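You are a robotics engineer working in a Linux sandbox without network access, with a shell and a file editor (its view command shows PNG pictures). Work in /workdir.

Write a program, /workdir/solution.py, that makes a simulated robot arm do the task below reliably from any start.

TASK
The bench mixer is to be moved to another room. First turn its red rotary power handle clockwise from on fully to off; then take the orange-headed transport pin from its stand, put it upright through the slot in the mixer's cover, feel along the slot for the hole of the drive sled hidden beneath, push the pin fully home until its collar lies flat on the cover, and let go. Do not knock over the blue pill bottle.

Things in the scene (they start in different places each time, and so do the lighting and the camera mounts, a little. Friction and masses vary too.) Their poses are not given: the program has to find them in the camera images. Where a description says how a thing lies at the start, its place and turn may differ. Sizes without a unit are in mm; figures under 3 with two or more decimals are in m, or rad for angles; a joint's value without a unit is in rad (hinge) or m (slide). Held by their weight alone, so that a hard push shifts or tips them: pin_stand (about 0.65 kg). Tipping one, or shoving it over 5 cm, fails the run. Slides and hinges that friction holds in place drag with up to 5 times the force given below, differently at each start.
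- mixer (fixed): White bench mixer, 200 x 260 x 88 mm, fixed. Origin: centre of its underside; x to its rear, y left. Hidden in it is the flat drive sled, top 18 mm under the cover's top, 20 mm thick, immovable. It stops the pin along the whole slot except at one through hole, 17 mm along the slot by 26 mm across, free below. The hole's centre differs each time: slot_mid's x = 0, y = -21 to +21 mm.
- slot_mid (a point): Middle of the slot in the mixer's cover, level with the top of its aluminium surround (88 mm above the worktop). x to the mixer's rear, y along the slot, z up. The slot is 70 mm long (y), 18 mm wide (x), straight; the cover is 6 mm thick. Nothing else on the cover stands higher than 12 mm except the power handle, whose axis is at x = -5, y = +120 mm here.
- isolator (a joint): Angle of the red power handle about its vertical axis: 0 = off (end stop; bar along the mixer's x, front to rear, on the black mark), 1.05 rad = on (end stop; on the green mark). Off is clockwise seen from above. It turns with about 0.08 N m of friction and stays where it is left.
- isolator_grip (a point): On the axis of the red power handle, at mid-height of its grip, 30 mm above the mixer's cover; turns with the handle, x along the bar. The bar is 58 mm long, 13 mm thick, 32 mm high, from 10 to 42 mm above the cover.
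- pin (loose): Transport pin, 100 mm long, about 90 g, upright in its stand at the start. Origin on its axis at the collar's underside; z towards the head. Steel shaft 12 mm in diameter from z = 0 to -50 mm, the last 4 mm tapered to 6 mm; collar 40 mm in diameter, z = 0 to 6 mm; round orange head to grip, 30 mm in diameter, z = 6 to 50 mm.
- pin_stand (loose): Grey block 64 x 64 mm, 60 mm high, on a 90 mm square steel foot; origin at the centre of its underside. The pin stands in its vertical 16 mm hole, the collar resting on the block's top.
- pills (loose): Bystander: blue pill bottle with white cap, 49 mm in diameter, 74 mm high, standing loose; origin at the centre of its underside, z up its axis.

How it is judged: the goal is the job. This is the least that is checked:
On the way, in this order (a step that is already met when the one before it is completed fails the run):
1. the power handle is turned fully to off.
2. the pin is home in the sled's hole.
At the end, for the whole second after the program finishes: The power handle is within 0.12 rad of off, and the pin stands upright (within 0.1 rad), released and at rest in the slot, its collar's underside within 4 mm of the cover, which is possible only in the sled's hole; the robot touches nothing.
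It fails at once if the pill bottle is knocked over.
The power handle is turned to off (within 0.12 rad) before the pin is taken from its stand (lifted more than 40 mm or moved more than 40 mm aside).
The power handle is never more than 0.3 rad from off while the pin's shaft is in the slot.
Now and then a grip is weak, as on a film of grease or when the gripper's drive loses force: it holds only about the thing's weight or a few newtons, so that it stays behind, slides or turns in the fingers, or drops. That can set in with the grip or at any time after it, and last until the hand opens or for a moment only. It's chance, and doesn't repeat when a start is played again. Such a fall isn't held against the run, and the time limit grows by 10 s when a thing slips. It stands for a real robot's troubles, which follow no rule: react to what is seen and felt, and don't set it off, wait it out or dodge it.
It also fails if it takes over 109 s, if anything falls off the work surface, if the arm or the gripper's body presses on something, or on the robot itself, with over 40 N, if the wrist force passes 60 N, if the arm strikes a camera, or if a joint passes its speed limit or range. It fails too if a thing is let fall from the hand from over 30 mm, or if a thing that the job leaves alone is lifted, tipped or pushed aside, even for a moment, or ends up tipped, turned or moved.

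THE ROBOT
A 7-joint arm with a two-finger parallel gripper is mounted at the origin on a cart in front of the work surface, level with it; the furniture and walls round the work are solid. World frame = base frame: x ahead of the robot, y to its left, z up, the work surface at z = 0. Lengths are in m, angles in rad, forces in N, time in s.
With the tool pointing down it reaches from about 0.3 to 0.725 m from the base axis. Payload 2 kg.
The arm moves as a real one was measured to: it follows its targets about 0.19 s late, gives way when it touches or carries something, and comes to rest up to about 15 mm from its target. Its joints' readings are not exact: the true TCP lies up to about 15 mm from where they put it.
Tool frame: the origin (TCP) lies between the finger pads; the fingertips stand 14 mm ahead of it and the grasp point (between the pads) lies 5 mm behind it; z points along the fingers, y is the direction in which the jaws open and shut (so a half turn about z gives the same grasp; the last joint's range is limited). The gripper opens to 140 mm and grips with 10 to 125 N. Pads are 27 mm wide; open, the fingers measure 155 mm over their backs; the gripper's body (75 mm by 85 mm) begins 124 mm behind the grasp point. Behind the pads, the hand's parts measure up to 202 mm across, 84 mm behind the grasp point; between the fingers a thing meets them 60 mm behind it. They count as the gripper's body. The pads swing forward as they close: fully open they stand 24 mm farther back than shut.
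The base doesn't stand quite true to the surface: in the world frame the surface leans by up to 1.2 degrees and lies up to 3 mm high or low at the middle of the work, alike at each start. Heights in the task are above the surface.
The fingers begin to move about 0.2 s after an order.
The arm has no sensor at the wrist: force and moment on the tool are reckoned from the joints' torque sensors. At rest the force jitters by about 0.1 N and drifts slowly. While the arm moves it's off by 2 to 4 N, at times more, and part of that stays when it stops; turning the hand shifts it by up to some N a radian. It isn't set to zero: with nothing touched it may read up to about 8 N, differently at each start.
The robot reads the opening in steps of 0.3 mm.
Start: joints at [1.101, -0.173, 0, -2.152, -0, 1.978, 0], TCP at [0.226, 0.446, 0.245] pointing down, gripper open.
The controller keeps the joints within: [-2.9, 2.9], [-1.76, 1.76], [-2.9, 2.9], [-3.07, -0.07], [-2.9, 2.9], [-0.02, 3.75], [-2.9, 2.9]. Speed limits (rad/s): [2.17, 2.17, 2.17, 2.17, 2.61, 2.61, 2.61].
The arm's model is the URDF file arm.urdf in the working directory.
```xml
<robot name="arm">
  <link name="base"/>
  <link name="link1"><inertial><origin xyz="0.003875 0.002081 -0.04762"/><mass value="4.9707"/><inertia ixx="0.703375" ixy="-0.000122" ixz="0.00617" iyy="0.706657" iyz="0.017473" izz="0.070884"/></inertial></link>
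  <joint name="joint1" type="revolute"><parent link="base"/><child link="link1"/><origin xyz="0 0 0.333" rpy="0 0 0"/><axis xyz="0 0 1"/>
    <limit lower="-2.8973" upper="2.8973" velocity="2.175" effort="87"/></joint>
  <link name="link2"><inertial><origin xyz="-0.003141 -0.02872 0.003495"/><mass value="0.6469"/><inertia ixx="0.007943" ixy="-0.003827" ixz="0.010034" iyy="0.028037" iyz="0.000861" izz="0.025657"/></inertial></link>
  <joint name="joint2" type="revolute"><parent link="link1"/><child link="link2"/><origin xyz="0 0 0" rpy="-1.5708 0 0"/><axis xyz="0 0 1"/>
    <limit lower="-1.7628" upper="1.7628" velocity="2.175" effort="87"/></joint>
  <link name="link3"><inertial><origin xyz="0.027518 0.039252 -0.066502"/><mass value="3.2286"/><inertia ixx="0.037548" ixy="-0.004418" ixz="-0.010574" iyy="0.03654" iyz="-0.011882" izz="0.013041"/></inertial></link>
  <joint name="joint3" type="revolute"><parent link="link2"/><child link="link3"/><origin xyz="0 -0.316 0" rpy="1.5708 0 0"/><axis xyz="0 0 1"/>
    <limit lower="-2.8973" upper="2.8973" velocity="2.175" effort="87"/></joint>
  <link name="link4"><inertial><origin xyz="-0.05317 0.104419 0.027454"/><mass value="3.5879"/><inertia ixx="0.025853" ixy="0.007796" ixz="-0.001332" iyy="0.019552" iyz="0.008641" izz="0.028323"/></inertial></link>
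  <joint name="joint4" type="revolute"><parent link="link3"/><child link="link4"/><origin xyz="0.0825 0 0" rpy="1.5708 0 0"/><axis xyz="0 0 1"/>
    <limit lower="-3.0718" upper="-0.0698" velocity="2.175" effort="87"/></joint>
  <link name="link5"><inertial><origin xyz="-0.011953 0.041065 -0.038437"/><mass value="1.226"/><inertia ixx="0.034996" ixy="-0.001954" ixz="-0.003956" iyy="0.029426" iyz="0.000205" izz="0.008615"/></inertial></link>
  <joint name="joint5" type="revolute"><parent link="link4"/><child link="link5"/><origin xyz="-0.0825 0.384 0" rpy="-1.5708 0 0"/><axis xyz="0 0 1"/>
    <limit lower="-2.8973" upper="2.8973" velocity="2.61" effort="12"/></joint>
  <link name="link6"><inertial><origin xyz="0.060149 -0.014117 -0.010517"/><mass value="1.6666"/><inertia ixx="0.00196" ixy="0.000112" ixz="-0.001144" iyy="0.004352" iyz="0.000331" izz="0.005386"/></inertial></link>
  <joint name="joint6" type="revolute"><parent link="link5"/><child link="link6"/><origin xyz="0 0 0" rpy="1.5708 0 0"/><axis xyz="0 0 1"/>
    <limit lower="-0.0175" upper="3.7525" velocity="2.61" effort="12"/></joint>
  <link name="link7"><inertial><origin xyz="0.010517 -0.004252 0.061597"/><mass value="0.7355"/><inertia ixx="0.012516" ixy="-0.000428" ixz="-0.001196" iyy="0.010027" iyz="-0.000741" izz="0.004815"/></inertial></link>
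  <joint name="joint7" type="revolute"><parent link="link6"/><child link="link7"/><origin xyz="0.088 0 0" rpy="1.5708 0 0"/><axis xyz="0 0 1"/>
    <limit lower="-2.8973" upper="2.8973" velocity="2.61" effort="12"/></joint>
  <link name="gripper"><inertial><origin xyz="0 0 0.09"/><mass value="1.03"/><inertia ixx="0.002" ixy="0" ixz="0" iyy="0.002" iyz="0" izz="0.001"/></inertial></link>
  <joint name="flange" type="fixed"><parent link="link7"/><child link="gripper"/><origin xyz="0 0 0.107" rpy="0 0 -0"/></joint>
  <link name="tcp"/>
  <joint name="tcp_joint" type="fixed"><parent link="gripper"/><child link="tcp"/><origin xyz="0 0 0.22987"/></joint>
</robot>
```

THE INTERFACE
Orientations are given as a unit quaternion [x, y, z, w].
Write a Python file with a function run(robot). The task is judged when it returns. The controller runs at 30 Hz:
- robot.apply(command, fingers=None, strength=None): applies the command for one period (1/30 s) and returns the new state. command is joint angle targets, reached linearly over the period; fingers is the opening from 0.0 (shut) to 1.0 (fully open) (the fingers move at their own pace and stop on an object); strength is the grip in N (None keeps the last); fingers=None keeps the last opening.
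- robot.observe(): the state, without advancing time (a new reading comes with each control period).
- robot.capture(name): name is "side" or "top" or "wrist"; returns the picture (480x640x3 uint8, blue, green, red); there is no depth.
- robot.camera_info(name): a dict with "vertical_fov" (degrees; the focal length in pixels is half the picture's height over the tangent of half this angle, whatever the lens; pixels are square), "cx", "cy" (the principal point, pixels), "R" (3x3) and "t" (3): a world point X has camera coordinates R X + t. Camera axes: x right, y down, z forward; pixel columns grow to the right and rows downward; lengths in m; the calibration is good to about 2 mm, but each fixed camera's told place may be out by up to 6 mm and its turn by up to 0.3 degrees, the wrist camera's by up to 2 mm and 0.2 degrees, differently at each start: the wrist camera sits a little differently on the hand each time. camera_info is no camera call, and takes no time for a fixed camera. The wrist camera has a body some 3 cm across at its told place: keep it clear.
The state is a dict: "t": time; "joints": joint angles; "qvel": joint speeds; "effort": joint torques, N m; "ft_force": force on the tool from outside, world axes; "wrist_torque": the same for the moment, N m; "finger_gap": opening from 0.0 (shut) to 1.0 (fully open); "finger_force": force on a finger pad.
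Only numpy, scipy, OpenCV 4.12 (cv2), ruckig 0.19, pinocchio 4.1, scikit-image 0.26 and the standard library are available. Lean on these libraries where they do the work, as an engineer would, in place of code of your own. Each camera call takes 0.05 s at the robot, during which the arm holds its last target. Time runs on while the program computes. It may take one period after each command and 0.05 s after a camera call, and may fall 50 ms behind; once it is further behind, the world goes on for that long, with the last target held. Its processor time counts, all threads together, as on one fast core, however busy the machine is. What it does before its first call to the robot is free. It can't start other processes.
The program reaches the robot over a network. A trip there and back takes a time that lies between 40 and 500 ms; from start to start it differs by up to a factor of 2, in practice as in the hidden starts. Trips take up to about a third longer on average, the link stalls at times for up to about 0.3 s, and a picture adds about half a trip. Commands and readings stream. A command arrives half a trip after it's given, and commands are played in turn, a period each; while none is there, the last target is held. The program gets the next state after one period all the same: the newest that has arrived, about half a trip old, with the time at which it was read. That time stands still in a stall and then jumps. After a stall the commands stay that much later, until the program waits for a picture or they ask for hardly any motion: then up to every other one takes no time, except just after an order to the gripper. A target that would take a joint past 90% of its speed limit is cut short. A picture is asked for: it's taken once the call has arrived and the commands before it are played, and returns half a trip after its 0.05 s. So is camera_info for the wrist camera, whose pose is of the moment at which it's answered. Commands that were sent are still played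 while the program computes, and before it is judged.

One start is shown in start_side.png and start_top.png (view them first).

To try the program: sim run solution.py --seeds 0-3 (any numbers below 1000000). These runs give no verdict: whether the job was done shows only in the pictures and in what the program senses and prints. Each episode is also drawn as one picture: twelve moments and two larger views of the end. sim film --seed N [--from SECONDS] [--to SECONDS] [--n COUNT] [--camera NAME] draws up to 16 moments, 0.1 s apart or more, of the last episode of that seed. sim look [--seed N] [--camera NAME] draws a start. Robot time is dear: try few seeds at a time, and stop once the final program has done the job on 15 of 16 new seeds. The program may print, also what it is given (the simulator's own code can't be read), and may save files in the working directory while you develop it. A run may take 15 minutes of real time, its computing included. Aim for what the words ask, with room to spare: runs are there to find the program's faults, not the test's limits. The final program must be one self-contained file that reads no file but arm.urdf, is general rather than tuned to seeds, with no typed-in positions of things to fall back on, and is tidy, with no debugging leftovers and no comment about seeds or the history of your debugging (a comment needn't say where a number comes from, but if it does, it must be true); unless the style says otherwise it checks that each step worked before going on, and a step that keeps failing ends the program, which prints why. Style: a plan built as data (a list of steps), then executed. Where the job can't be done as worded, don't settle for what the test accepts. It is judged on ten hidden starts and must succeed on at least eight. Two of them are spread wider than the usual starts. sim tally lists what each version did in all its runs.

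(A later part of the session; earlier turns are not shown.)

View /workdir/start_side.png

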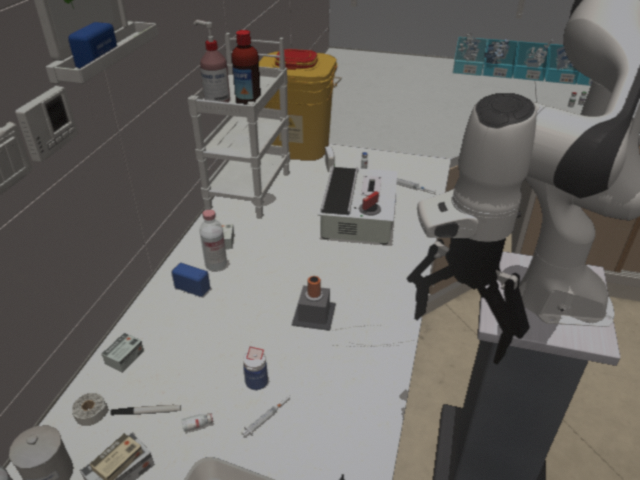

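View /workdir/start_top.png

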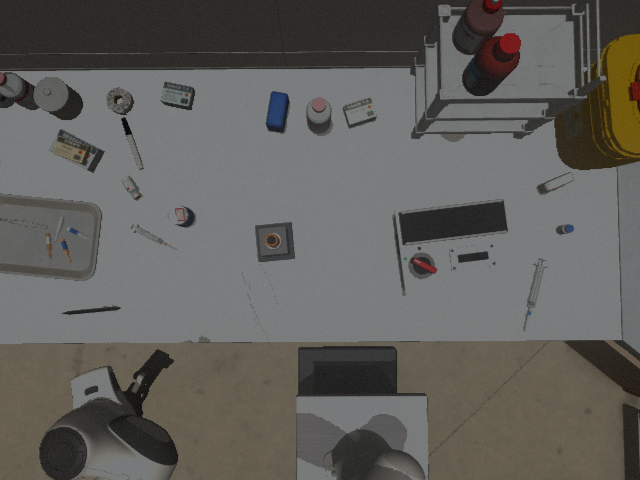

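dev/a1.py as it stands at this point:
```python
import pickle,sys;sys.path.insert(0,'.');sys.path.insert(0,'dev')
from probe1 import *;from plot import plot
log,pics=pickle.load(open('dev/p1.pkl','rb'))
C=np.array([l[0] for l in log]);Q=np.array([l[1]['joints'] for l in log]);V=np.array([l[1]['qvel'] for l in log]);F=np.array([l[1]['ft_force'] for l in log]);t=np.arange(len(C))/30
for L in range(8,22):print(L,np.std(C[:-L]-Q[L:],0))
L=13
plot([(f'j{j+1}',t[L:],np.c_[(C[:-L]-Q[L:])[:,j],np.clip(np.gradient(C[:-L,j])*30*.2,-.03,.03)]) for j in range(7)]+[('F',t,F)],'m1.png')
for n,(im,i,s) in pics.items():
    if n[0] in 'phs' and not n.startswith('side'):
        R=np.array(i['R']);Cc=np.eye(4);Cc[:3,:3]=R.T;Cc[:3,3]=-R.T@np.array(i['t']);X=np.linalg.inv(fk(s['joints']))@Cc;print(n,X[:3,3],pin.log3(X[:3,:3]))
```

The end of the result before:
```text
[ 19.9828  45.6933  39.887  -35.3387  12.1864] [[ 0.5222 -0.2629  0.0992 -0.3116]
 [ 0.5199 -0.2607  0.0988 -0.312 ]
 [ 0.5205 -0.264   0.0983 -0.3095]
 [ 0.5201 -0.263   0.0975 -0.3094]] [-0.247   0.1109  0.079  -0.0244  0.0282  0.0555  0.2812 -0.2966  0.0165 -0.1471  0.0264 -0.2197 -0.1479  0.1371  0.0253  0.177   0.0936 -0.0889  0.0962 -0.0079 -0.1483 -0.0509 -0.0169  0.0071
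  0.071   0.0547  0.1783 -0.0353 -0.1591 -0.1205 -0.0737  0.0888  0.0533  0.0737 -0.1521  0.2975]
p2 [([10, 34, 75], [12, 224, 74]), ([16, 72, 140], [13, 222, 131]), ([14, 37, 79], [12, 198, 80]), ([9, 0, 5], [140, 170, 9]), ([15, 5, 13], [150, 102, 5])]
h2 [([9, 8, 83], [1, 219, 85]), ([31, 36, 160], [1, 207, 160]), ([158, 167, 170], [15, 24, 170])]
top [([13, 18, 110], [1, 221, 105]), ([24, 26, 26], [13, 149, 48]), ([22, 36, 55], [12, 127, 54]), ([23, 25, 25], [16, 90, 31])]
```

```bash
cd /workdir; cat > solution.py <<'E'
"""Switch the bench mixer off, then lock its drive sled with the transport pin.

The job is the list PLAN at the end of the file. The top camera gives rough places; all fine
positions come from the wrist camera, and so share the errors of the joints' readings, which
then cancel. The arm is a soft spring: it presses by aiming a little past a surface, and feels
by how far it gets.
"""
import itertools
from dataclasses import dataclass
from typing import Callable, Optional

import cv2
import numpy as np
import pinocchio as pin
import ruckig
from scipy.optimize import least_squares
from skimage.measure import find_contours

cv2.setNumThreads(1)

DT = 1 / 30
X, Y, Z = np.eye(3)
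DOWN = np.diag([1.0, -1.0, -1.0])       # tool pointing down, its x along the frame's x
FULL_OPENING = 0.140

# The mixer, in the frame of the slot's middle.
COVER_HEIGHT = 0.088
SLED_DEPTH = 0.018
HOLE_RANGE = 0.021
HANDLE_AXIS = np.array([-0.005, 0.120, 0.0])
HANDLE_ON = 1.05
HANDLE_BAR = np.array(list(itertools.product((-0.029, 0.029), (-0.0065, 0.0065), (0.010, 0.042))))
COVER_DOTS = np.array(                  # the surround's screws, then the off and on marks
    [[x, y, 0.0] for x in (-0.020, 0.020) for y in (-0.046, 0.046)]
    + [HANDLE_AXIS + 0.040 * np.array([np.cos(a), np.sin(a), 0.0]) for a in (0.0, HANDLE_ON)])

# The pin, along its axis from the collar's underside.
SHAFT_LENGTH = 0.050
HEAD_BOTTOM, HEAD_TOP = 0.006, 0.050
HEAD_RADIUS, CAP_RADIUS = 0.015, 0.0105
PIN_GRIP = 0.031
PIN_WEIGHT = 0.9
STAND_HEIGHT = 0.060

TRAVEL_HEIGHT = 0.20
CARRY_HEIGHT = 0.155                    # of the pin's tip: clears the handle and the pill bottle


class Failed(Exception):
    """A step did not work; `resume` names the step to go back to, if not the same one."""

    def __init__(self, why, resume=None):
        super().__init__(why)
        self.resume = resume


# ------------------------------------------------------------------------------------ geometry

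def unit(v):
    return v / np.linalg.norm(v)


def turn(axis, angle):
    return pin.exp3(axis * angle)


def align(a, b):
    """The smallest rotation that takes direction a to direction b."""
    return pin.Quaternion.FromTwoVectors(a, b).matrix()


def angle_between(a, b):
    return np.arctan2(np.linalg.norm(np.cross(a, b)), a @ b)


def place(frame, points):
    return np.asarray(points) @ frame.rotation.T + frame.translation


def shifted(pose, offset):
    return pin.SE3(pose.rotation, pose.translation + offset)


def at_height(pose, z):
    return shifted(pose, Z * (z - pose.translation[2]))


def grid(xs, ys):
    return np.array([[x, y, 0.0] for x in xs for y in ys])


def circle(radius, z):
    a = np.linspace(0, 2 * np.pi, 48, endpoint=False)
    return np.c_[radius * np.cos(a), radius * np.sin(a), np.full_like(a, z)]


# -------------------------------------------------------------------------------------- vision

class View:
    """A picture with its pinhole camera."""

    def __init__(self, image, info, pose=None):
        self.image = image
        self.focal = image.shape[0] / 2 / np.tan(np.radians(info["vertical_fov"]) / 2)
        self.centre = np.array([info["cx"], info["cy"]])
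        self.pose = camera_pose(info) if pose is None else pose

    def project(self, points):
        local = (points - self.pose.translation) @ self.pose.rotation
        return local[..., :2] / local[..., 2:] * self.focal + self.centre

    def on_level(self, pixels, z):
        """Where the pixels' rays meet the level plane at height z."""
        xy = (np.asarray(pixels, float) - self.centre) / self.focal
        rays = np.concatenate([xy, np.ones_like(xy[..., :1])], -1) @ self.pose.rotation.T
        return self.pose.translation + rays * (z - self.pose.translation[2]) / rays[..., 2:]

    def patches(self, colour):
        """The pixels of each patch of a vivid colour, given as a range of OpenCV hues."""
        hsv = cv2.cvtColor(cv2.GaussianBlur(self.image, (0, 0), 0.8), cv2.COLOR_BGR2HSV).astype(int)
        low, high = colour
        chroma = hsv[..., 1] * hsv[..., 2] / 255
        mask = ((hsv[..., 0] - low) % 180 <= high - low) & (hsv[..., 1] > 120) & (chroma > 20)
        mask = cv2.morphologyEx(mask.astype(np.uint8), cv2.MORPH_CLOSE, np.ones((3, 3)))
        count, labels, stats, _ = cv2.connectedComponentsWithStats(mask)
        return [np.argwhere(labels == k)[:, ::-1] for k in range(1, count)
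                if stats[k, cv2.CC_STAT_AREA] >= 25]

    def outlines(self, patch):
        """Sub-pixel edges of a red or orange patch, the longest first."""
        corner = np.maximum(patch.min(0) - 8, 0)
        end = patch.max(0) + 9
        crop = cv2.GaussianBlur(self.image[corner[1]:end[1], corner[0]:end[0]].astype(np.float32),
                                (0, 0), 0.8)
        warmth = crop[..., 2] - crop[..., 0]
        inside = np.zeros(warmth.shape, np.uint8)
        inside[tuple((patch - corner)[:, ::-1].T)] = 1
        level = np.maximum(cv2.dilate(warmth, np.ones((5, 5))), np.percentile(warmth[inside > 0], 30))
        share = np.pad(warmth / level * cv2.dilate(inside, np.ones((7, 7))), 1)
        edges = sorted(find_contours(share, 0.5), key=len, reverse=True)
        return [edge[:, ::-1] - 1 + corner for edge in edges]

    def dark_dots(self):
        """Centres of small round spots that are darker than their surroundings."""
        grey = cv2.GaussianBlur(self.image.mean(2, dtype=np.float32), (0, 0), 0.8)
        around = cv2.morphologyEx(grey, cv2.MORPH_CLOSE,
                                  cv2.getStructuringElement(cv2.MORPH_ELLIPSE, (15, 15)))
        mask = ((grey < 0.62 * around) & (around - grey > 14)).astype(np.uint8)
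        _, _, stats, centres = cv2.connectedComponentsWithStats(mask)
        width, height, area = stats[:, 2:].T
        return centres[(area >= 8) & (area <= 150) & (area > 0.55 * np.maximum(width, height) ** 2)]


RED, ORANGE = (-6, 5), (7, 18)
DIRECTIONS = circle(1.0, 0.0)[:, :2]


def camera_pose(info):
    return pin.SE3(np.array(info["R"], float), np.array(info["t"], float)).inverse()


def extent(pixels):
    """How far a shape reaches in each direction of the picture: its convex outline."""
    return (pixels @ DIRECTIONS.T).max(0)


def rms(values):
    return np.sqrt(np.mean(np.square(values)))


def spot_mixer(view):
    """Rough slot frame: the red patch that has the dark slot and tray in their places."""
    slot = grid([-0.003, 0.003], np.linspace(-0.028, 0.028, 8))
    tray = grid(np.linspace(0.062, 0.115, 5), np.linspace(-0.078, 0.142, 12))
    cover = grid([-0.035, -0.018, 0.018, 0.035], np.linspace(-0.07, 0.07, 12))
    grey = cv2.GaussianBlur(view.image.mean(2, dtype=np.float32), (0, 0), 1.0)

    def brightness(frame, points):
        uv = view.project(place(frame, points)).astype(np.float32)[None]
        return cv2.remap(grey, uv, None, cv2.INTER_LINEAR, borderMode=cv2.BORDER_REPLICATE).mean()

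    best, best_contrast = None, 0.45
    for patch in view.patches(RED):
        spread = view.on_level(patch, COVER_HEIGHT + 0.035)
        if not 0.035 < np.ptp(spread[:, :2], axis=0).max() < 0.085:
            continue
        axis = np.r_[spread.mean(0)[:2], COVER_HEIGHT]
        for yaw in np.radians(np.arange(-180, 180, 1.5)):
            frame = pin.SE3(turn(Z, yaw), axis - turn(Z, yaw) @ HANDLE_AXIS)
            dark = (brightness(frame, slot) + brightness(frame, tray)) / 2
            contrast = 1 - dark / brightness(frame, cover)
            if contrast > best_contrast:
                best, best_contrast = frame, contrast
    return best


def fit_mixer(view, guess, least_dots):
    """The slot frame from the dots on the cover, or None if too few of them are seen."""
    dots = view.dark_dots()
    seen = place(guess.inverse(), view.on_level(dots, guess.translation[2])) @ [1, 1j, 0]
    model = COVER_DOTS @ [1, 1j, 0]
    near = [np.flatnonzero(abs(seen - dot) < 0.045) for dot in model]
    best_score, matches = 0.0, []
    for a, b in itertools.combinations(range(len(model)), 2):
        for i, j in itertools.product(near[a], near[b]):
            scale = (seen[j] - seen[i]) / (model[b] - model[a])
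            if abs(scale - 1) > 0.15:
                continue
            misses = abs((seen[i] + scale * (model - model[a]))[:, None] - seen)
            hits = np.flatnonzero(misses.min(1) < 0.003)
            score = np.sum(1 - misses.min(1)[hits] / 0.01)
            if score > best_score:
                best_score, matches = score, [(k, misses[k].argmin()) for k in hits]
    if len(matches) < least_dots:
        return None
    points, pixels = COVER_DOTS[[m[0] for m in matches]], dots[[m[1] for m in matches]]

    def frame(v):
        return pin.SE3(pin.exp3(v[3:]) @ guess.rotation, guess.translation + v[:3])

    def misfit(v):
        return np.r_[(view.project(place(frame(v), points)) - pixels).ravel() / 0.25,
                     frame(v).rotation[:2, 2] / 0.02]

    fit = least_squares(misfit, np.zeros(6), x_scale=0.01)
    return frame(fit.x) if rms(fit.fun) < 3 else None


def patch_near(view, colour, point, radius):
    """The largest patch of the colour that lies within `radius` of the point, as seen."""
    limit = radius * view.focal / np.linalg.norm(point - view.pose.translation)
    near = [p for p in view.patches(colour) if np.linalg.norm(p.mean(0) - view.project(point)) < limit]
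    return max(near, key=len, default=None)


def fit_handle(view, mixer):
    """The power handle's angle from off, or None if it is not seen."""
    patch = patch_near(view, RED, mixer.act(HANDLE_AXIS + 0.03 * Z), 0.03)
    if patch is None:
        return None
    outline = extent(view.outlines(patch)[0])

    def misfit(v):
        bar = HANDLE_BAR @ turn(Z, v[0]).T + HANDLE_AXIS
        return extent(view.project(place(mixer, bar)) + v[1:]) - outline

    fit = min((least_squares(misfit, [a, 0, 0]) for a in (0.0, HANDLE_ON)), key=lambda f: f.cost)
    return fit.x[0] if rms(fit.fun) < 3 else None


def spot_pin(view, z):
    """Rough centre of the pin's head, taken to be at height z: the orange patch of its size."""
    found = []
    for patch in view.patches(ORANGE):
        spread = view.on_level(patch, z)
        narrow, wide = sorted(cv2.minAreaRect(spread[:, :2].astype(np.float32))[1])
        centre = (spread.min(0) + spread.max(0)) / 2
        if 0.020 < narrow < 0.045 and wide < 0.07 and 0.25 < np.hypot(*centre[:2]) < 0.8:
            found.append((len(patch), centre))
    return max(found, key=lambda f: f[0])[1] if found else None


HEAD = np.vstack([circle(HEAD_RADIUS, HEAD_BOTTOM), circle(HEAD_RADIUS, HEAD_TOP)])
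CAP = circle(CAP_RADIUS, HEAD_TOP)
HEAD_CENTRE = Z * (HEAD_BOTTOM + HEAD_TOP) / 2


def fit_pin(view, guess, tilt_doubt):
    """The pin's frame from the outlines of its orange head and dark cap, or None."""
    centre = guess.act(HEAD_CENTRE)
    patch = patch_near(view, ORANGE, centre, 0.05)
    if patch is None:
        return None
    edges = view.outlines(patch)
    parts = [(HEAD, extent(edges[0]))]
    if len(edges) > 1 and len(edges[1]) > 0.25 * len(edges[0]):
        parts.append((CAP, extent(edges[1])))

    def frame(v):
        rotation = guess.rotation @ pin.exp3(np.r_[v[3:], 0.0])
        return pin.SE3(rotation, centre + v[:3] - rotation @ HEAD_CENTRE)

    def misfit(v):
        errors = [extent(view.project(place(frame(v), shape))) - seen for shape, seen in parts]
        return np.concatenate(errors + [v[3:] / tilt_doubt])

    fit = least_squares(misfit, np.zeros(5), x_scale=[0.003] * 3 + [0.1] * 2)
    return frame(fit.x) if rms(fit.fun) < 1.5 else None


# ----------------------------------------------------------------------------------------- arm

class Arm:
    """Straight tool moves, with the joints' friction fed forward through the arm's stiffness."""

    JOINT_STIFFNESS = np.diag([40.0, 30, 50, 25, 35, 25, 10])
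    FLANGE_STIFFNESS = np.diag([400.0, 400, 400, 15, 15, 15])
    FRICTION = np.array([0.75, 0.65, 0.55, 0.92, 0.5, 0.58, 0.40])
    FRICTION_BIAS = np.array([-0.05, -0.28, 0.0, 0.40, 0.0, 0.0, 0.0])

    def __init__(self, robot):
        self.robot = robot
        self.model = pin.buildModelFromUrdf("arm.urdf")
        self.data = self.model.createData()
        self.tcp, self.flange = self.model.getFrameId("tcp"), self.model.getFrameId("gripper")
        self.wrist_info = robot.camera_info("wrist")
        self.state = robot.observe()
        self.q = np.array(self.state["joints"])
        self.target = self.pose()
        self.mount = self.target.inverse() * camera_pose(self.wrist_info)
        self.heading = np.zeros(7)      # the way each joint was last asked to go
        self.torque = np.zeros(7)
        self.trim = np.zeros(7)
        self.load = 0.0
        self.opening, self.strength = FULL_OPENING, 40.0

    def forward(self, q):
        pin.framesForwardKinematics(self.model, self.data, q)
        return self.data.oMf[self.tcp].copy()

    def jacobian(self, q, frame):
        return pin.computeFrameJacobian(self.model, self.data, q, frame, pin.LOCAL_WORLD_ALIGNED)

    def inverse(self, pose, q):
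        """Joint angles for the pose, near q and sparing the elbow's swing; None if out of reach."""
        weights = np.array([1, 1, 0.05, 1, 1, 1, 1])
        low, high = self.model.lowerPositionLimit + 0.08, self.model.upperPositionLimit - 0.08
        for _ in range(60):
            now = self.forward(q)
            error = np.r_[pose.translation - now.translation, pin.log3(pose.rotation @ now.rotation.T)]
            if np.abs(error).max() < 1e-5:
                return q
            jac = self.jacobian(q, self.tcp)
            step = weights * (jac.T @ np.linalg.solve(jac * weights @ jac.T + 1e-5 * np.eye(6), error))
            q = np.clip(q + step / max(1.0, np.abs(step).max() / 0.3), low, high)
        return None

    def stiffness(self):
        jac = self.jacobian(self.q, self.flange)
        return self.JOINT_STIFFNESS + jac.T @ self.FLANGE_STIFFNESS @ jac

    def pose(self):
        return self.forward(np.array(self.state["joints"]))

    def gap(self):
        return self.state["finger_gap"] * FULL_OPENING

    def tick(self, q):
        """One control period towards the joint angles q."""
        moving = np.abs(q - self.q) > 2e-5
        self.heading[moving] = np.sign(q - self.q)[moving]
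        self.trim[moving] *= 0.98
        self.q = q
        wanted = (self.FRICTION_BIAS + self.FRICTION * self.heading + self.trim
                  + self.jacobian(q, self.tcp)[2] * self.load)
        self.torque += 0.35 * (wanted - self.torque)
        command = q + np.linalg.solve(self.stiffness(), self.torque)
        self.state = self.robot.apply(command, fingers=self.opening / FULL_OPENING, strength=self.strength)

    def hold(self, seconds):
        for _ in range(round(seconds / DT)):
            self.tick(self.q)

    @staticmethod
    def progress(speed, acceleration):
        """A smooth run from 0 to 1, one value a period."""
        request, path = ruckig.InputParameter(1), ruckig.Trajectory(1)
        request.current_position, request.target_position = [0.0], [1.0]
        request.max_velocity, request.max_acceleration = [speed], [acceleration]
        request.max_jerk = [6 * acceleration]
        ruckig.Ruckig(1).calculate(request, path)
        return [path.at_time(min(t, path.duration))[0][0] for t in np.arange(DT, path.duration + DT, DT)]

    def move(self, goal, speed=0.35, until=None):
        """Move the tool in a straight line; True if stopped early by `until`."""
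        start = self.target
        shift, spin = goal.translation - start.translation, pin.log3(goal.rotation @ start.rotation.T)
        length = max(np.linalg.norm(shift), 0.25 * np.linalg.norm(spin), 1e-4)
        for s in self.progress(speed / length, 0.7 / length):
            pose = pin.SE3(pin.exp3(s * spin) @ start.rotation, start.translation + s * shift)
            q = self.inverse(pose, self.q)
            if q is None:
                raise Failed("the arm cannot reach there")
            self.target = pose
            parts = int(np.abs(q - self.q).max() / (1.5 * DT)) + 1
            for part in np.linspace(self.q, q, parts + 1)[1:]:
                self.tick(part)
            if until is not None and until():
                return True
        return False

    def travel(self, goal, height):
        """Go to the goal by way of the given height."""
        if self.target.translation[2] < height - 0.005:
            self.move(at_height(self.target, height))
        self.move(at_height(goal, max(height, goal.translation[2])))
        if goal.translation[2] < height:
            self.move(goal, 0.2)

    def rest(self):
        """Wait until all commands are played and the arm stands still."""
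        self.hold(0.3)
        self.robot.camera_info("wrist")     # answered only after the commands before it
        for _ in range(30):
            self.tick(self.q)
            if np.abs(self.state["qvel"]).max() < 0.012:
                break

    def settle(self, tolerance=0.0015):
        """Come to rest in free air, and trim away what friction leaves of the error."""
        self.rest()
        for _ in range(2):
            if np.linalg.norm(self.pose().translation - self.target.translation) < tolerance:
                break
            error = self.q - self.state["joints"]
            off = np.abs(error) > 0.001
            onward = off & (np.sign(error) == self.heading)
            self.trim[onward] += (self.stiffness() @ error)[onward]
            self.heading[off] = np.sign(error)[off]
            self.rest()

    def relax(self):
        """Stop pressing: aim for where the arm is."""
        self.q, self.target = np.array(self.state["joints"]), self.pose()
        self.heading[:], self.trim[:] = 0.0, 0.0

    def fingers(self, opening, strength=None):
        """Work the fingers and wait for them to stop."""
        travel_time = abs(opening - self.gap()) / 0.25
        self.opening, self.strength = opening, strength or self.strength
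        self.hold(0.1 + travel_time)
        self.rest()

    def look(self):
        """A wrist picture, taken at rest."""
        self.hold(0.45)
        for _ in range(4):
            before = self.pose()
            image = self.robot.capture("wrist")
            self.state = self.robot.observe()
            if np.abs(self.state["qvel"]).max() < 0.02:
                break
        return View(image, self.wrist_info, self.pose() * self.mount)

    def overview(self, name="top"):
        view = View(self.robot.capture(name), self.robot.camera_info(name))
        self.state = self.robot.observe()
        return view


# ----------------------------------------------------------------------------------------- job

class Job:
    """The steps of the job and what is known about the scene."""

    def __init__(self, robot):
        self.arm = Arm(robot)
        self.mixer = None               # frame of the slot's middle
        self.handle = None              # angle from off
        self.pin = None                 # frame of the pin while it is not held
        self.held = None                # frame of the pin in the tool's frame
        self.carriage = None            # tool rotation in the mixer's frame that holds the pin upright
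        self.entry_offsets = itertools.cycle((0.0, 0.004, -0.004))

    def say(self, text):
        print(f"{self.arm.state['t']:5.1f} s  {text}")

    def over_mixer(self, point, yaw=0.0):
        return self.mixer * pin.SE3(turn(Z, yaw) @ DOWN, np.asarray(point, float))

    def survey(self):
        view = self.arm.overview()
        self.mixer = spot_mixer(view)
        head = spot_pin(view, STAND_HEIGHT + 0.04)
        if self.mixer is None or head is None:
            raise Failed("the top camera does not show both the mixer and the pin")
        self.pin = pin.SE3(np.eye(3), np.r_[head[:2], STAND_HEIGHT])

    def inspect_mixer(self):
        """Measure the slot's frame and the handle's angle from close above."""
        self.arm.opening = FULL_OPENING
        self.arm.travel(self.over_mixer([0.04, 0.06, 0.095]), COVER_HEIGHT + 0.09)
        view = self.arm.look()
        mixer = fit_mixer(view, self.mixer, least_dots=4)
        handle = None if mixer is None else fit_handle(view, mixer)
        if handle is None:
            raise Failed("the wrist camera does not show the slot and the handle")
        self.mixer, self.handle = mixer, handle
        self.say(f"handle at {handle:.2f} rad {mixer.translation} {pin.rpy.matrixToRpy(mixer.rotation)}")

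    def turn_handle(self):
        arm = self.arm
        grip = HANDLE_AXIS + 0.033 * Z
        arm.opening = 0.05
        arm.move(self.over_mixer(grip + 0.04 * Z, self.handle))
        arm.settle(0.003)
        arm.move(self.over_mixer(grip, self.handle), 0.1)
        arm.rest()
        error = np.linalg.norm(arm.pose().translation - arm.target.translation)
        if error < 0.008:
            arm.fingers(0.0, 40.0)
        gripped = error < 0.008 and 0.008 < arm.gap() < 0.02
        self.say(f"handle grip {error:.4f} {arm.gap():.4f} {arm.state['finger_force']}")
        if gripped:
            arm.move(self.over_mixer(grip, -0.08), 0.2)
            arm.rest()
            self.say(f"turned {pin.rpy.matrixToRpy(self.mixer.rotation.T @ arm.pose().rotation @ DOWN)} {arm.state['wrist_torque']}")
            arm.relax()
        arm.fingers(0.05)
        arm.move(shifted(arm.target, 0.045 * Z), 0.2)
        if not gripped:
            raise Failed("the fingers missed the handle", "inspect the mixer")

    def check_off(self):
        self.inspect_mixer()
        if abs(self.handle) > 0.07:
            raise Failed("the handle is not at off", "turn the handle off")

    def inspect_pin(self):
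        arm = self.arm
        arm.opening = 0.08
        rotation = self.mixer.rotation @ DOWN
        arm.travel(pin.SE3(rotation, self.pin.act(0.10 * Z) + 0.01 * rotation[:, 0]), COVER_HEIGHT + 0.09)
        found = fit_pin(arm.look(), self.pin, 0.02)
        if found is None:
            raise Failed("the wrist camera does not show the pin")
        self.pin = found
        self.say(f"pin {found.translation} {found.rotation[:, 2]}")

    def take_pin(self):
        arm = self.arm
        axis = self.pin.rotation[:, 2]
        grasp = pin.SE3(align(self.mixer.rotation[:, 2], axis) @ self.mixer.rotation @ DOWN, self.pin.act(PIN_GRIP * Z))
        arm.move(shifted(grasp, 0.04 * axis), 0.2)
        arm.move(grasp, 0.1)
        arm.settle(0.002)
        arm.fingers(0.0, 80.0)
        self.say(f"pin grip {arm.gap():.4f} {arm.state['finger_force']}")
        self.held = arm.pose().inverse() * self.pin
        self.carriage = DOWN
        arm.relax()
        arm.load = PIN_WEIGHT
        arm.move(shifted(arm.target, 0.06 * axis), 0.1)
        self.check_grip()

    def check_grip(self):
        """Measure how the pin sits in the fingers."""
        arm = self.arm
        view = arm.look()
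        found = fit_pin(view, arm.pose() * self.held, 0.05) if arm.gap() > 0.024 else None
        if found is None:
            arm.load = 0.0
            raise Failed("the pin is not in the fingers", "inspect the pin")
        self.held = arm.pose().inverse() * found
        self.say(f"held {self.held.translation} {self.held.rotation[:, 2]} {arm.gap():.4f} {arm.state['finger_force']}")
        return view

    def tip(self):
        """Where the held pin's tip is in the slot's frame."""
        return self.mixer.actInv((self.arm.pose() * self.held).act(-SHAFT_LENGTH * Z))

    def tip_at(self, x, y, z):
        """The tool pose that holds the pin upright with its tip there in the slot's frame."""
        rotation = align(self.carriage @ self.held.rotation[:, 2], Z) @ self.carriage
        return self.mixer * pin.SE3(rotation, np.array([x, y, z]) - rotation @ self.held.act(-SHAFT_LENGTH * Z))

    def enter_slot(self):
        arm = self.arm
        x, y = next(self.entry_offsets), -HOLE_RANGE + 0.002
        above = self.tip_at(x, y, 0.02)
        arm.travel(above, above.translation[2] + CARRY_HEIGHT - COVER_HEIGHT - 0.02)
        view = self.check_grip()
        mixer = fit_mixer(view, self.mixer, least_dots=4)
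        if mixer is not None:
            self.say(f"mixer {mixer.translation} {pin.rpy.matrixToRpy(mixer.rotation)}")
            self.mixer = mixer
        arm.move(self.tip_at(x, y, 0.007), 0.08)
        arm.settle()
        self.say(f"tip {self.tip()}")
        arm.move(self.tip_at(x, y, -0.012), 0.04)
        arm.rest()
        self.say(f"tip {self.tip()}")
        if self.tip()[2] > -0.007:
            raise Failed("the pin stopped on the cover")

    def feel_for_hole(self):
        arm = self.arm
        depth = -SLED_DEPTH - 0.010
        y = self.tip()[1]
        arm.move(self.tip_at(0, y, depth), 0.04)
        arm.rest()
        level = self.tip()[2]
        self.say(f"tip {self.tip()} {arm.state['ft_force']}")

        def sank():
            return self.tip()[2] < level - 0.0035

        if level > -SLED_DEPTH - 0.006:
            for end in (HOLE_RANGE + 0.012, -HOLE_RANGE - 0.012):
                if arm.move(self.tip_at(0, end, depth), 0.012, until=sank):
                    break
                arm.rest()
                if sank():
                    break
            else:
                raise Failed("no hole felt along the slot")
        self.say(f"tip {self.tip()} {arm.state['ft_force']}")

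    def push_home(self):
        arm = self.arm
        y = self.tip()[1]
        arm.move(self.tip_at(0, y, self.tip()[2] - 0.008), 0.05)
        arm.move(self.tip_at(0, y, -SHAFT_LENGTH - 0.010), 0.04)
        self.check_grip()
        self.say(f"tip {self.tip()} {arm.state['ft_force']}")
        if self.tip()[2] > -SHAFT_LENGTH + 0.006:
            raise Failed("the pin did not go home", "feel for the hole")

    def let_go(self):
        arm = self.arm
        self.pin = arm.pose() * self.held
        arm.relax()
        arm.load = 0.0
        arm.fingers(0.07)
        arm.move(shifted(arm.target, 0.07 * Z), 0.15)
        arm.opening = FULL_OPENING
        found = fit_pin(arm.look(), self.pin, 0.05)
        self.say(f"final {self.mixer.actInv(found.translation)} {self.mixer.rotation.T @ found.rotation[:, 2]}")


@dataclass
class Step:
    name: str
    action: Callable[[Job], None]
    tries: int = 3


PLAN = [
    Step("survey the bench", Job.survey),
    Step("inspect the mixer", Job.inspect_mixer),
    Step("turn the handle off", Job.turn_handle),
    Step("check that it is off", Job.check_off),
    Step("inspect the pin", Job.inspect_pin),
    Step("take the pin", Job.take_pin),
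    Step("enter the slot", Job.enter_slot),
    Step("feel for the hole", Job.feel_for_hole),
    Step("push the pin home", Job.push_home),
    Step("let go", Job.let_go),
]


def run(robot):
    job = Job(robot)
    names = [step.name for step in PLAN]
    failures = dict.fromkeys(names, 0)
    index = 0
    while index < len(PLAN):
        step = PLAN[index]
        job.say(step.name)
        try:
            step.action(job)
            index += 1
        except Failed as failure:
            failures[step.name] += 1
            job.say(f"failed: {failure}")
            if failures[step.name] >= step.tries:
                job.say(f"giving up: '{step.name}' keeps failing")
                return
            index = names.index(failure.resume or step.name)
    job.say("done")
E
cat > rec.py <<'E'
import pickle,sys,time,traceback,numpy as np
sys.path.insert(0,'.');sys.dont_write_bytecode=True
import solution as S
np.set_printoptions(precision=4,suppress=True,linewidth=200)
class Rec:
    def __init__(s,r):s.r=r;s.log=[];s.pics=[];s.arm=None
    def apply(s,c,fingers=None,strength=None):
        st=s.r.apply(c,fingers=fingers,strength=strength);s.log.append((np.array(c),fingers,st,s.arm.q.copy()));return st
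    def observe(s):return s.r.observe()
    def camera_info(s,n):return s.r.camera_info(n)
    def capture(s,n):
        im=s.r.capture(n);s.pics.append((n,im,s.r.observe(),s.r.camera_info(n) if n!='wrist' else None));return im
def run(robot):
    r=Rec(robot);init=S.Job.__init__;jobs=[]
    def i2(self,rb):init(self,rb);r.arm=self.arm;jobs.append(self)
    S.Job.__init__=i2
    try:S.run(r)
    except Exception:traceback.print_exc(file=sys.stdout)
    S.Job.__init__=init
    tag=f"{abs(r.arm.wrist_info['cx']*1e4)%1e4:04.0f}";print('tag',tag)
    h=lambda x:None if x is None else x.homogeneous
    pickle.dump(dict(log=r.log,pics=r.pics,info=r.arm.wrist_info,mount=r.arm.mount.homogeneous,mixer=h(jobs[0].mixer),held=h(jobs[0].held)),open(f'dev/r{tag}.pkl','wb'))
E
cat > dev/t1.py <<'E'
import pickle,sys,time;sys.path.insert(0,'.')
from solution import *
np.set_printoptions(precision=4,suppress=True,linewidth=200)
log,pics=pickle.load(open('dev/p1.pkl','rb'))
V={n:View(*pics[n][:2]) for n in pics}
for k in range(1,9):
    v=View(cv2.imread(f'pics/look_{k}.png'),pics['top'][1]);t=time.time();m=spot_mixer(v);print(m.translation,pin.rpy.matrixToRpy(m.rotation)[2],spot_pin(v,.1),time.time()-t)
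m=spot_mixer(V['top'])
for n in ['h1','h2','s1','s2']:
    t=time.time();f=fit_mixer(V[n],m,4);print(n,len(V[n].dark_dots()),f and (f.translation,pin.rpy.matrixToRpy(f.rotation),fit_handle(V[n],f)),time.time()-t)
h=spot_pin(V['top'],.1);g=pin.SE3(np.eye(3),np.r_[h[:2],.06])
for n in ['p1','p2']:
  for d in (.02,1):
    f=fit_pin(V[n],g,d);print(n,f and (f.translation,f.rotation[:,2]))
E
python3 dev/t1.py
```

```text
[ 0.5164 -0.2508  0.088 ] -0.2879793265790642 [0.524  0.3687 0.1   ] 0.0640110969543457
[ 0.5324 -0.1356  0.088 ] 0.2879793265790644 [0.612  0.3235 0.1   ] 0.034508466720581055
[ 0.5962 -0.236   0.088 ] -0.2094395102393194 [0.4187 0.4123 0.1   ] 0.04799294471740723
[ 0.6111 -0.2794  0.088 ] 0.07853981633974483 [0.6043 0.2795 0.1   ] 0.04923701286315918
[ 0.5885 -0.0007  0.088 ] -0.2094395102393194 [0.4905 0.3168 0.1   ] 0.05217552185058594
[ 0.5557 -0.0018  0.088 ] -0.10471975511965992 [0.522  0.2879 0.1   ] 0.06038379669189453
[ 0.623  -0.1553  0.088 ] -0.07853981633974483 [0.5749 0.2804 0.1   ] 0.04775357246398926
[ 0.455  -0.1149  0.088 ] -0.15707963267948966 [0.5253 0.3227 0.1   ] 0.06139326095581055
h1 10 (array([ 0.5222, -0.2632,  0.0988]), array([-0.0198, -0.015 , -0.3057]), np.float64(0.9007775559790343)) 0.05077767372131348
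h2 14 (array([ 0.5198, -0.261 ,  0.0987]), array([-0.0044, -0.0136, -0.3054]), np.float64(0.9103961920581535)) 0.03963136672973633
s1 11 (array([ 0.5209, -0.2642,  0.0969]), array([-0.0302, -0.0073, -0.305 ]), None) 0.040380239486694336
s2 5 (array([ 0.5205, -0.2632,  0.0965]), array([-0.0286,  0.0058, -0.3065]), None) 0.03954887390136719
p1 (array([0.5446, 0.3691, 0.0433]), array([0.0013, 0.0041, 1.    ]))
p1 (array([0.5446, 0.369 , 0.0432]), array([0.0019, 0.0051, 1.    ]))
p2 (array([0.5421, 0.3694, 0.0487]), array([0.0055, 0.0046, 1.    ]))
p2 (array([0.5421, 0.3694, 0.0486]), array([0.0068, 0.0053, 1.    ]))
```

```bash
cd /workdir; cat >> dev/t1.py <<'E'
def show(v,c,polys,pts,r=50,s=6):
    c=np.round(c).astype(int)-r;im=cv2.resize(cv2.convertScaleAbs(v.image[c[1]:c[1]+2*r,c[0]:c[0]+2*r],alpha=1.7),None,fx=s,fy=s,interpolation=cv2.INTER_CUBIC)
    for p in polys:cv2.polylines(im,[np.round((p-c+.5)*s-.5).astype(np.int32)],True,(0,255,0),1)
    for p in np.vstack(pts):cv2.circle(im,tuple(np.round((p-c+.5)*s-.5).astype(int)),1,(255,255,0),-1)
    return im
o=[]
for n in ['h1','h2','s1','s2']:
    v=V[n];f=fit_mixer(v,m,4);c=f.act(HANDLE_AXIS+.03*Z);p=patch_near(v,RED,c,.03)
    o.append(show(v,v.project(c),v.outlines(p),[v.project(place(f,HANDLE_BAR@turn(Z,1.05).T+HANDLE_AXIS))]))
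for n in ['p1','p2']:
    v=V[n];f=fit_pin(v,g,.02);c=f.act(HEAD_CENTRE);p=patch_near(v,ORANGE,c,.03)
    o.append(show(v,v.project(c),v.outlines(p),[v.project(place(f,np.vstack([HEAD,CAP,circle(.02,.006)])))]))
cv2.imwrite('m1.png',np.vstack([np.hstack(o[:3]),np.hstack(o[3:])]))
E
python3 dev/t1.py >/dev/null
```

View /workdir/m1.png

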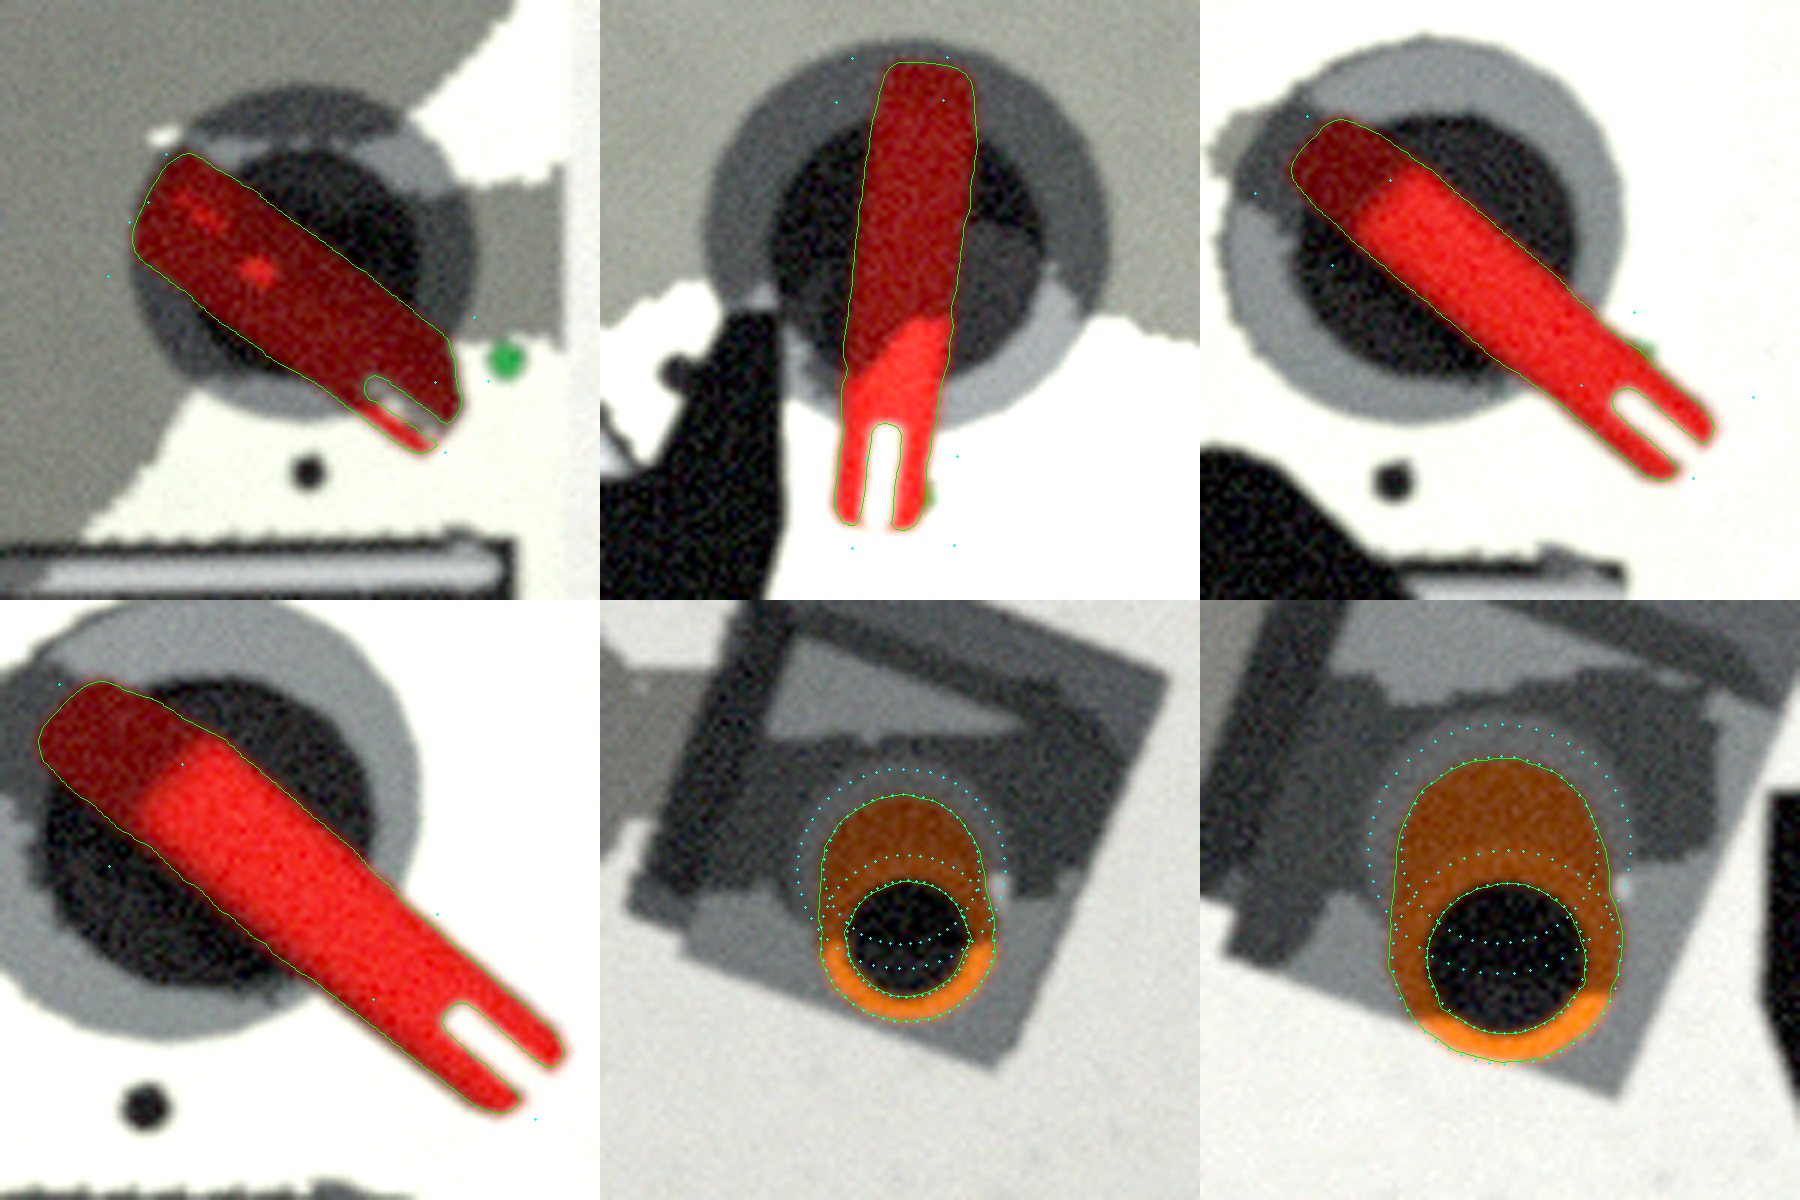

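```bash
cd /workdir; sed -i 's/find_contours(share, 0.5)/find_contours(share, 0.36)/; s/CAP_RADIUS = 0.015, 0.0105/CAP_RADIUS = 0.015, 0.010/' solution.py; cat >> dev/t1.py <<'E'
for n in ['h1','h2','s1','s2']:
    v=V[n];f=fit_mixer(v,m,4);c=f.act(HANDLE_AXIS+.03*Z);p=patch_near(v,RED,c,.03);e=extent(v.outlines(p)[0])
    def mis(w):
        B=np.array(list(itertools.product((-w[3],w[3]),(-w[4],w[4]),(w[5],.042))));return extent(v.project(place(f,B@turn(Z,w[0]).T+HANDLE_AXIS))+w[1:3])-e
    r=least_squares(mis,[1,0,0,.029,.0065,.01],x_scale=[.1,1,1,.001,.001,.001]);print(n,r.x,rms(r.fun))
E
python3 dev/t1.py | tail -12
```

```text
h1 10 (array([ 0.5222, -0.2632,  0.0988]), array([-0.0198, -0.015 , -0.3057]), np.float64(0.9038600262820045)) 0.04223966598510742
h2 14 (array([ 0.5198, -0.261 ,  0.0987]), array([-0.0044, -0.0136, -0.3054]), np.float64(0.9115505388328498)) 0.04107046127319336
s1 11 (array([ 0.5209, -0.2642,  0.0969]), array([-0.0302, -0.0073, -0.305 ]), np.float64(0.8949181756925318)) 0.04233527183532715
s2 5 (array([ 0.5205, -0.2632,  0.0965]), array([-0.0286,  0.0058, -0.3065]), np.float64(0.8979832157990074)) 0.0393366813659668
p1 (array([0.5425, 0.3689, 0.0493]), array([0.0074, 0.0041, 1.    ]))
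p1 (array([0.5426, 0.3689, 0.0488]), array([0.0101, 0.0051, 0.9999]))
p2 (array([0.5403, 0.3693, 0.0532]), array([0.0067, 0.0046, 1.    ]))
p2 (array([0.5403, 0.3692, 0.053 ]), array([0.0082, 0.0052, 1.    ]))
h1 [ 0.9155 -0.1856  0.2631  0.0279  0.0049  0.008 ] 0.3872866741159211
h2 [ 0.9151  0.5079 -1.6283  0.0275  0.0056  0.0159] 0.5788345521946509
s1 [ 0.9033 -2.4086 -1.5694  0.0296  0.0054  0.0227] 0.5076385520406211
s2 [ 0.894   2.9328  1.1594  0.0242  0.0057 -0.    ] 0.6682374685750251
```

```bash
cd /workdir; python3 - <<'E'
s=open('solution.py').read()
s=s.replace("HANDLE_BAR = np.array(list(itertools.product((-0.029, 0.029), (-0.0065, 0.0065), (0.010, 0.042))))","HANDLE_BAR = np.array(list(itertools.product(      # corners as they show in a picture\n    (-0.028, 0.028), (-0.0055, 0.0055), (0.011, 0.042))))")
open('solution.py','w').write(s)
E
sim run rec.py --seeds 0-1
```

```text
seed 0: ran (49.24 s, 0.06 s of it while the program computed)
  peaks (forces smoothed over 0.04 s; joint_speed as a share of its limit): {'wrist_N': 18.95, 'joint_speed': 0.42}
  printed:
      0.1 s  survey the bench
      0.5 s  inspect the mixer
      4.3 s  handle at 0.90 rad [ 0.5215 -0.2633  0.0974] [-0.0254 -0.0064 -0.3063]
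      4.3 s  turn the handle off
      9.4 s  handle grip 0.0020 0.0112 41.6854852437973
     11.7 s  turned [-0.0012  0.0013 -0.0352] [-0.8352  0.4971  0.6459]
     13.3 s  check that it is off
     15.5 s  handle at -0.00 rad [ 0.5218 -0.2635  0.0967] [-0.0305 -0.0139 -0.3075]
     15.5 s  inspect the pin
     19.2 s  pin [0.541  0.3668 0.0521] [-0.0014 -0.0019  1.    ]
     19.2 s  take the pin
     23.8 s  pin grip 0.0327 78.74790519475937
     25.6 s  held [-0.0041 -0.0016  0.0245] [-0.0097  0.0024 -0.9999] 0.0327 78.66308033466339
     25.6 s  enter the slot
     30.7 s  held [-0.0049 -0.0019  0.0223] [-0.0088  0.005  -0.9999] 0.0327 78.67401212453842
     30.7 s  mixer [ 0.5215 -0.2651  0.0955] [-0.0276 -0.0056 -0.3053]
     32.5 s  tip [ 0.0004 -0.0195  0.0057]
     33.8 s  tip [ 0.0007 -0.0192 -0.0129]
     33.8 s  feel for the hole
     35.0 s  tip [ 0.0018 -0.0197 -0.0246] [ 8.266  -4.9903  1.2879]
     35.0 s  tip [ 0.0018 -0.0197 -0.0246] [ 8.266  -4.9903  1.2879]
     35.0 s  push the pin home
     37.1 s  held [-0.0051 -0.0021  0.0224] [ 0.1578  0.0109 -0.9874] 0.0327 81.23691111803055
     37.1 s  tip [ 0.0013 -0.0191 -0.0253] [ 5.5946 -2.3435 16.8759]
     37.1 s  failed: the pin did not go home
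     37.1 s  feel for the hole
     39.1 s  tip [ 0.0002 -0.0207 -0.0233] [ 9.7672 -4.7459  0.6147]
     43.0 s  tip [-0.0009  0.0222 -0.027 ] [ 8.7492 -6.4457 -2.7237]
     43.0 s  push the pin home
     45.1 s  held [-0.0045 -0.0019  0.024 ] [ 0.0568  0.0065 -0.9984] 0.0327 79.51401740312576
     45.1 s  tip [ 0.0086  0.022  -0.0532] [ 6.0539 -5.3985  1.3556]
     45.1 s  let go
     47.8 s  final [ 0.006   0.0208 -0.0139] [ 0.0164 -0.0113  0.9998]
     47.8 s  done
    tag 8793
seed 1: ran (42.76 s, 0.06 s of it while the program computed)
  peaks (forces smoothed over 0.04 s; joint_speed as a share of its limit): {'wrist_N': 22.59, 'joint_speed': 0.47}
  printed:
      0.1 s  survey the bench
      0.4 s  inspect the mixer
      3.7 s  handle at 1.02 rad [ 0.5076 -0.1704  0.0967] [-0.0247 -0.0014  0.2526]
      3.7 s  turn the handle off
      8.7 s  handle grip 0.0020 0.0112 41.00962579250336
     11.0 s  turned [-0.0004  0.0049 -0.0339] [0.3804 2.2243 0.7377]
     12.6 s  check that it is off
     14.7 s  handle at -0.01 rad [ 0.5082 -0.1708  0.0961] [-0.0179 -0.0028  0.2536]
     14.7 s  inspect the pin
     17.9 s  pin [0.6058 0.2925 0.0539] [0.0085 0.0066 0.9999]
     17.9 s  take the pin
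     22.2 s  pin grip 0.0274 79.90887875710087
     23.9 s  held [-0.0038 -0.      0.0273] [-0.0029 -0.0014 -1.    ] 0.0274 79.85125869908529
     23.9 s  enter the slot
     28.5 s  held [-0.0038 -0.0001  0.0274] [-0.0027 -0.0007 -1.    ] 0.0274 79.94252613020365
     29.5 s  tip [ 0.0012 -0.0184  0.006 ]
     30.8 s  tip [ 0.0012 -0.0185 -0.0131]
     30.8 s  feel for the hole
     31.9 s  tip [ 0.0012 -0.0186 -0.0265] [-5.8042 -1.8038  2.4951]
     31.9 s  tip [ 0.0012 -0.0186 -0.0265] [-5.8042 -1.8038  2.4951]
     31.9 s  push the pin home
     34.0 s  held [-0.0038 -0.0002  0.0282] [ 0.0052  0.0022 -1.    ] 0.0274 81.8665286751937
     34.0 s  tip [ 0.003  -0.0199 -0.0279] [-12.174   -0.0304  21.2905]
     34.0 s  failed: the pin did not go home
     34.0 s  feel for the hole
     35.5 s  tip [ 0.0024 -0.0207 -0.0272] [-6.7908 -2.0279  0.0144]
     35.5 s  tip [ 0.0024 -0.0207 -0.0272] [-6.7908 -2.0279  0.0144]
     35.5 s  push the pin home
     37.6 s  held [-0.0038 -0.0002  0.0282] [ 0.004   0.0021 -1.    ] 0.0274 81.89748794321034
     37.6 s  tip [ 0.0032 -0.0214 -0.0278] [-12.3927   0.6322  21.4676]
     37.6 s  failed: the pin did not go home
     37.6 s  feel for the hole
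     39.3 s  tip [ 0.0019 -0.0207 -0.027 ] [-5.4218 -2.9113 -0.9518]
     39.3 s  tip [ 0.0019 -0.0207 -0.027 ] [-5.4218 -2.9113 -0.9518]
     39.3 s  push the pin home
     41.4 s  held [-0.0039 -0.0002  0.0282] [ 0.0056  0.0013 -1.    ] 0.0274 81.84762520864695
     41.4 s  tip [ 0.003  -0.0216 -0.0278] [-11.2075   0.3155  21.1388]
     41.4 s  failed: the pin did not go home
     41.4 s  giving up: 'push the pin home' keeps failing
    tag 8793
seed 0 drawn, picture: /workdir/pics/film_4_0.png
seed 1 drawn, picture: /workdir/pics/film_4_1.png
2 run
```

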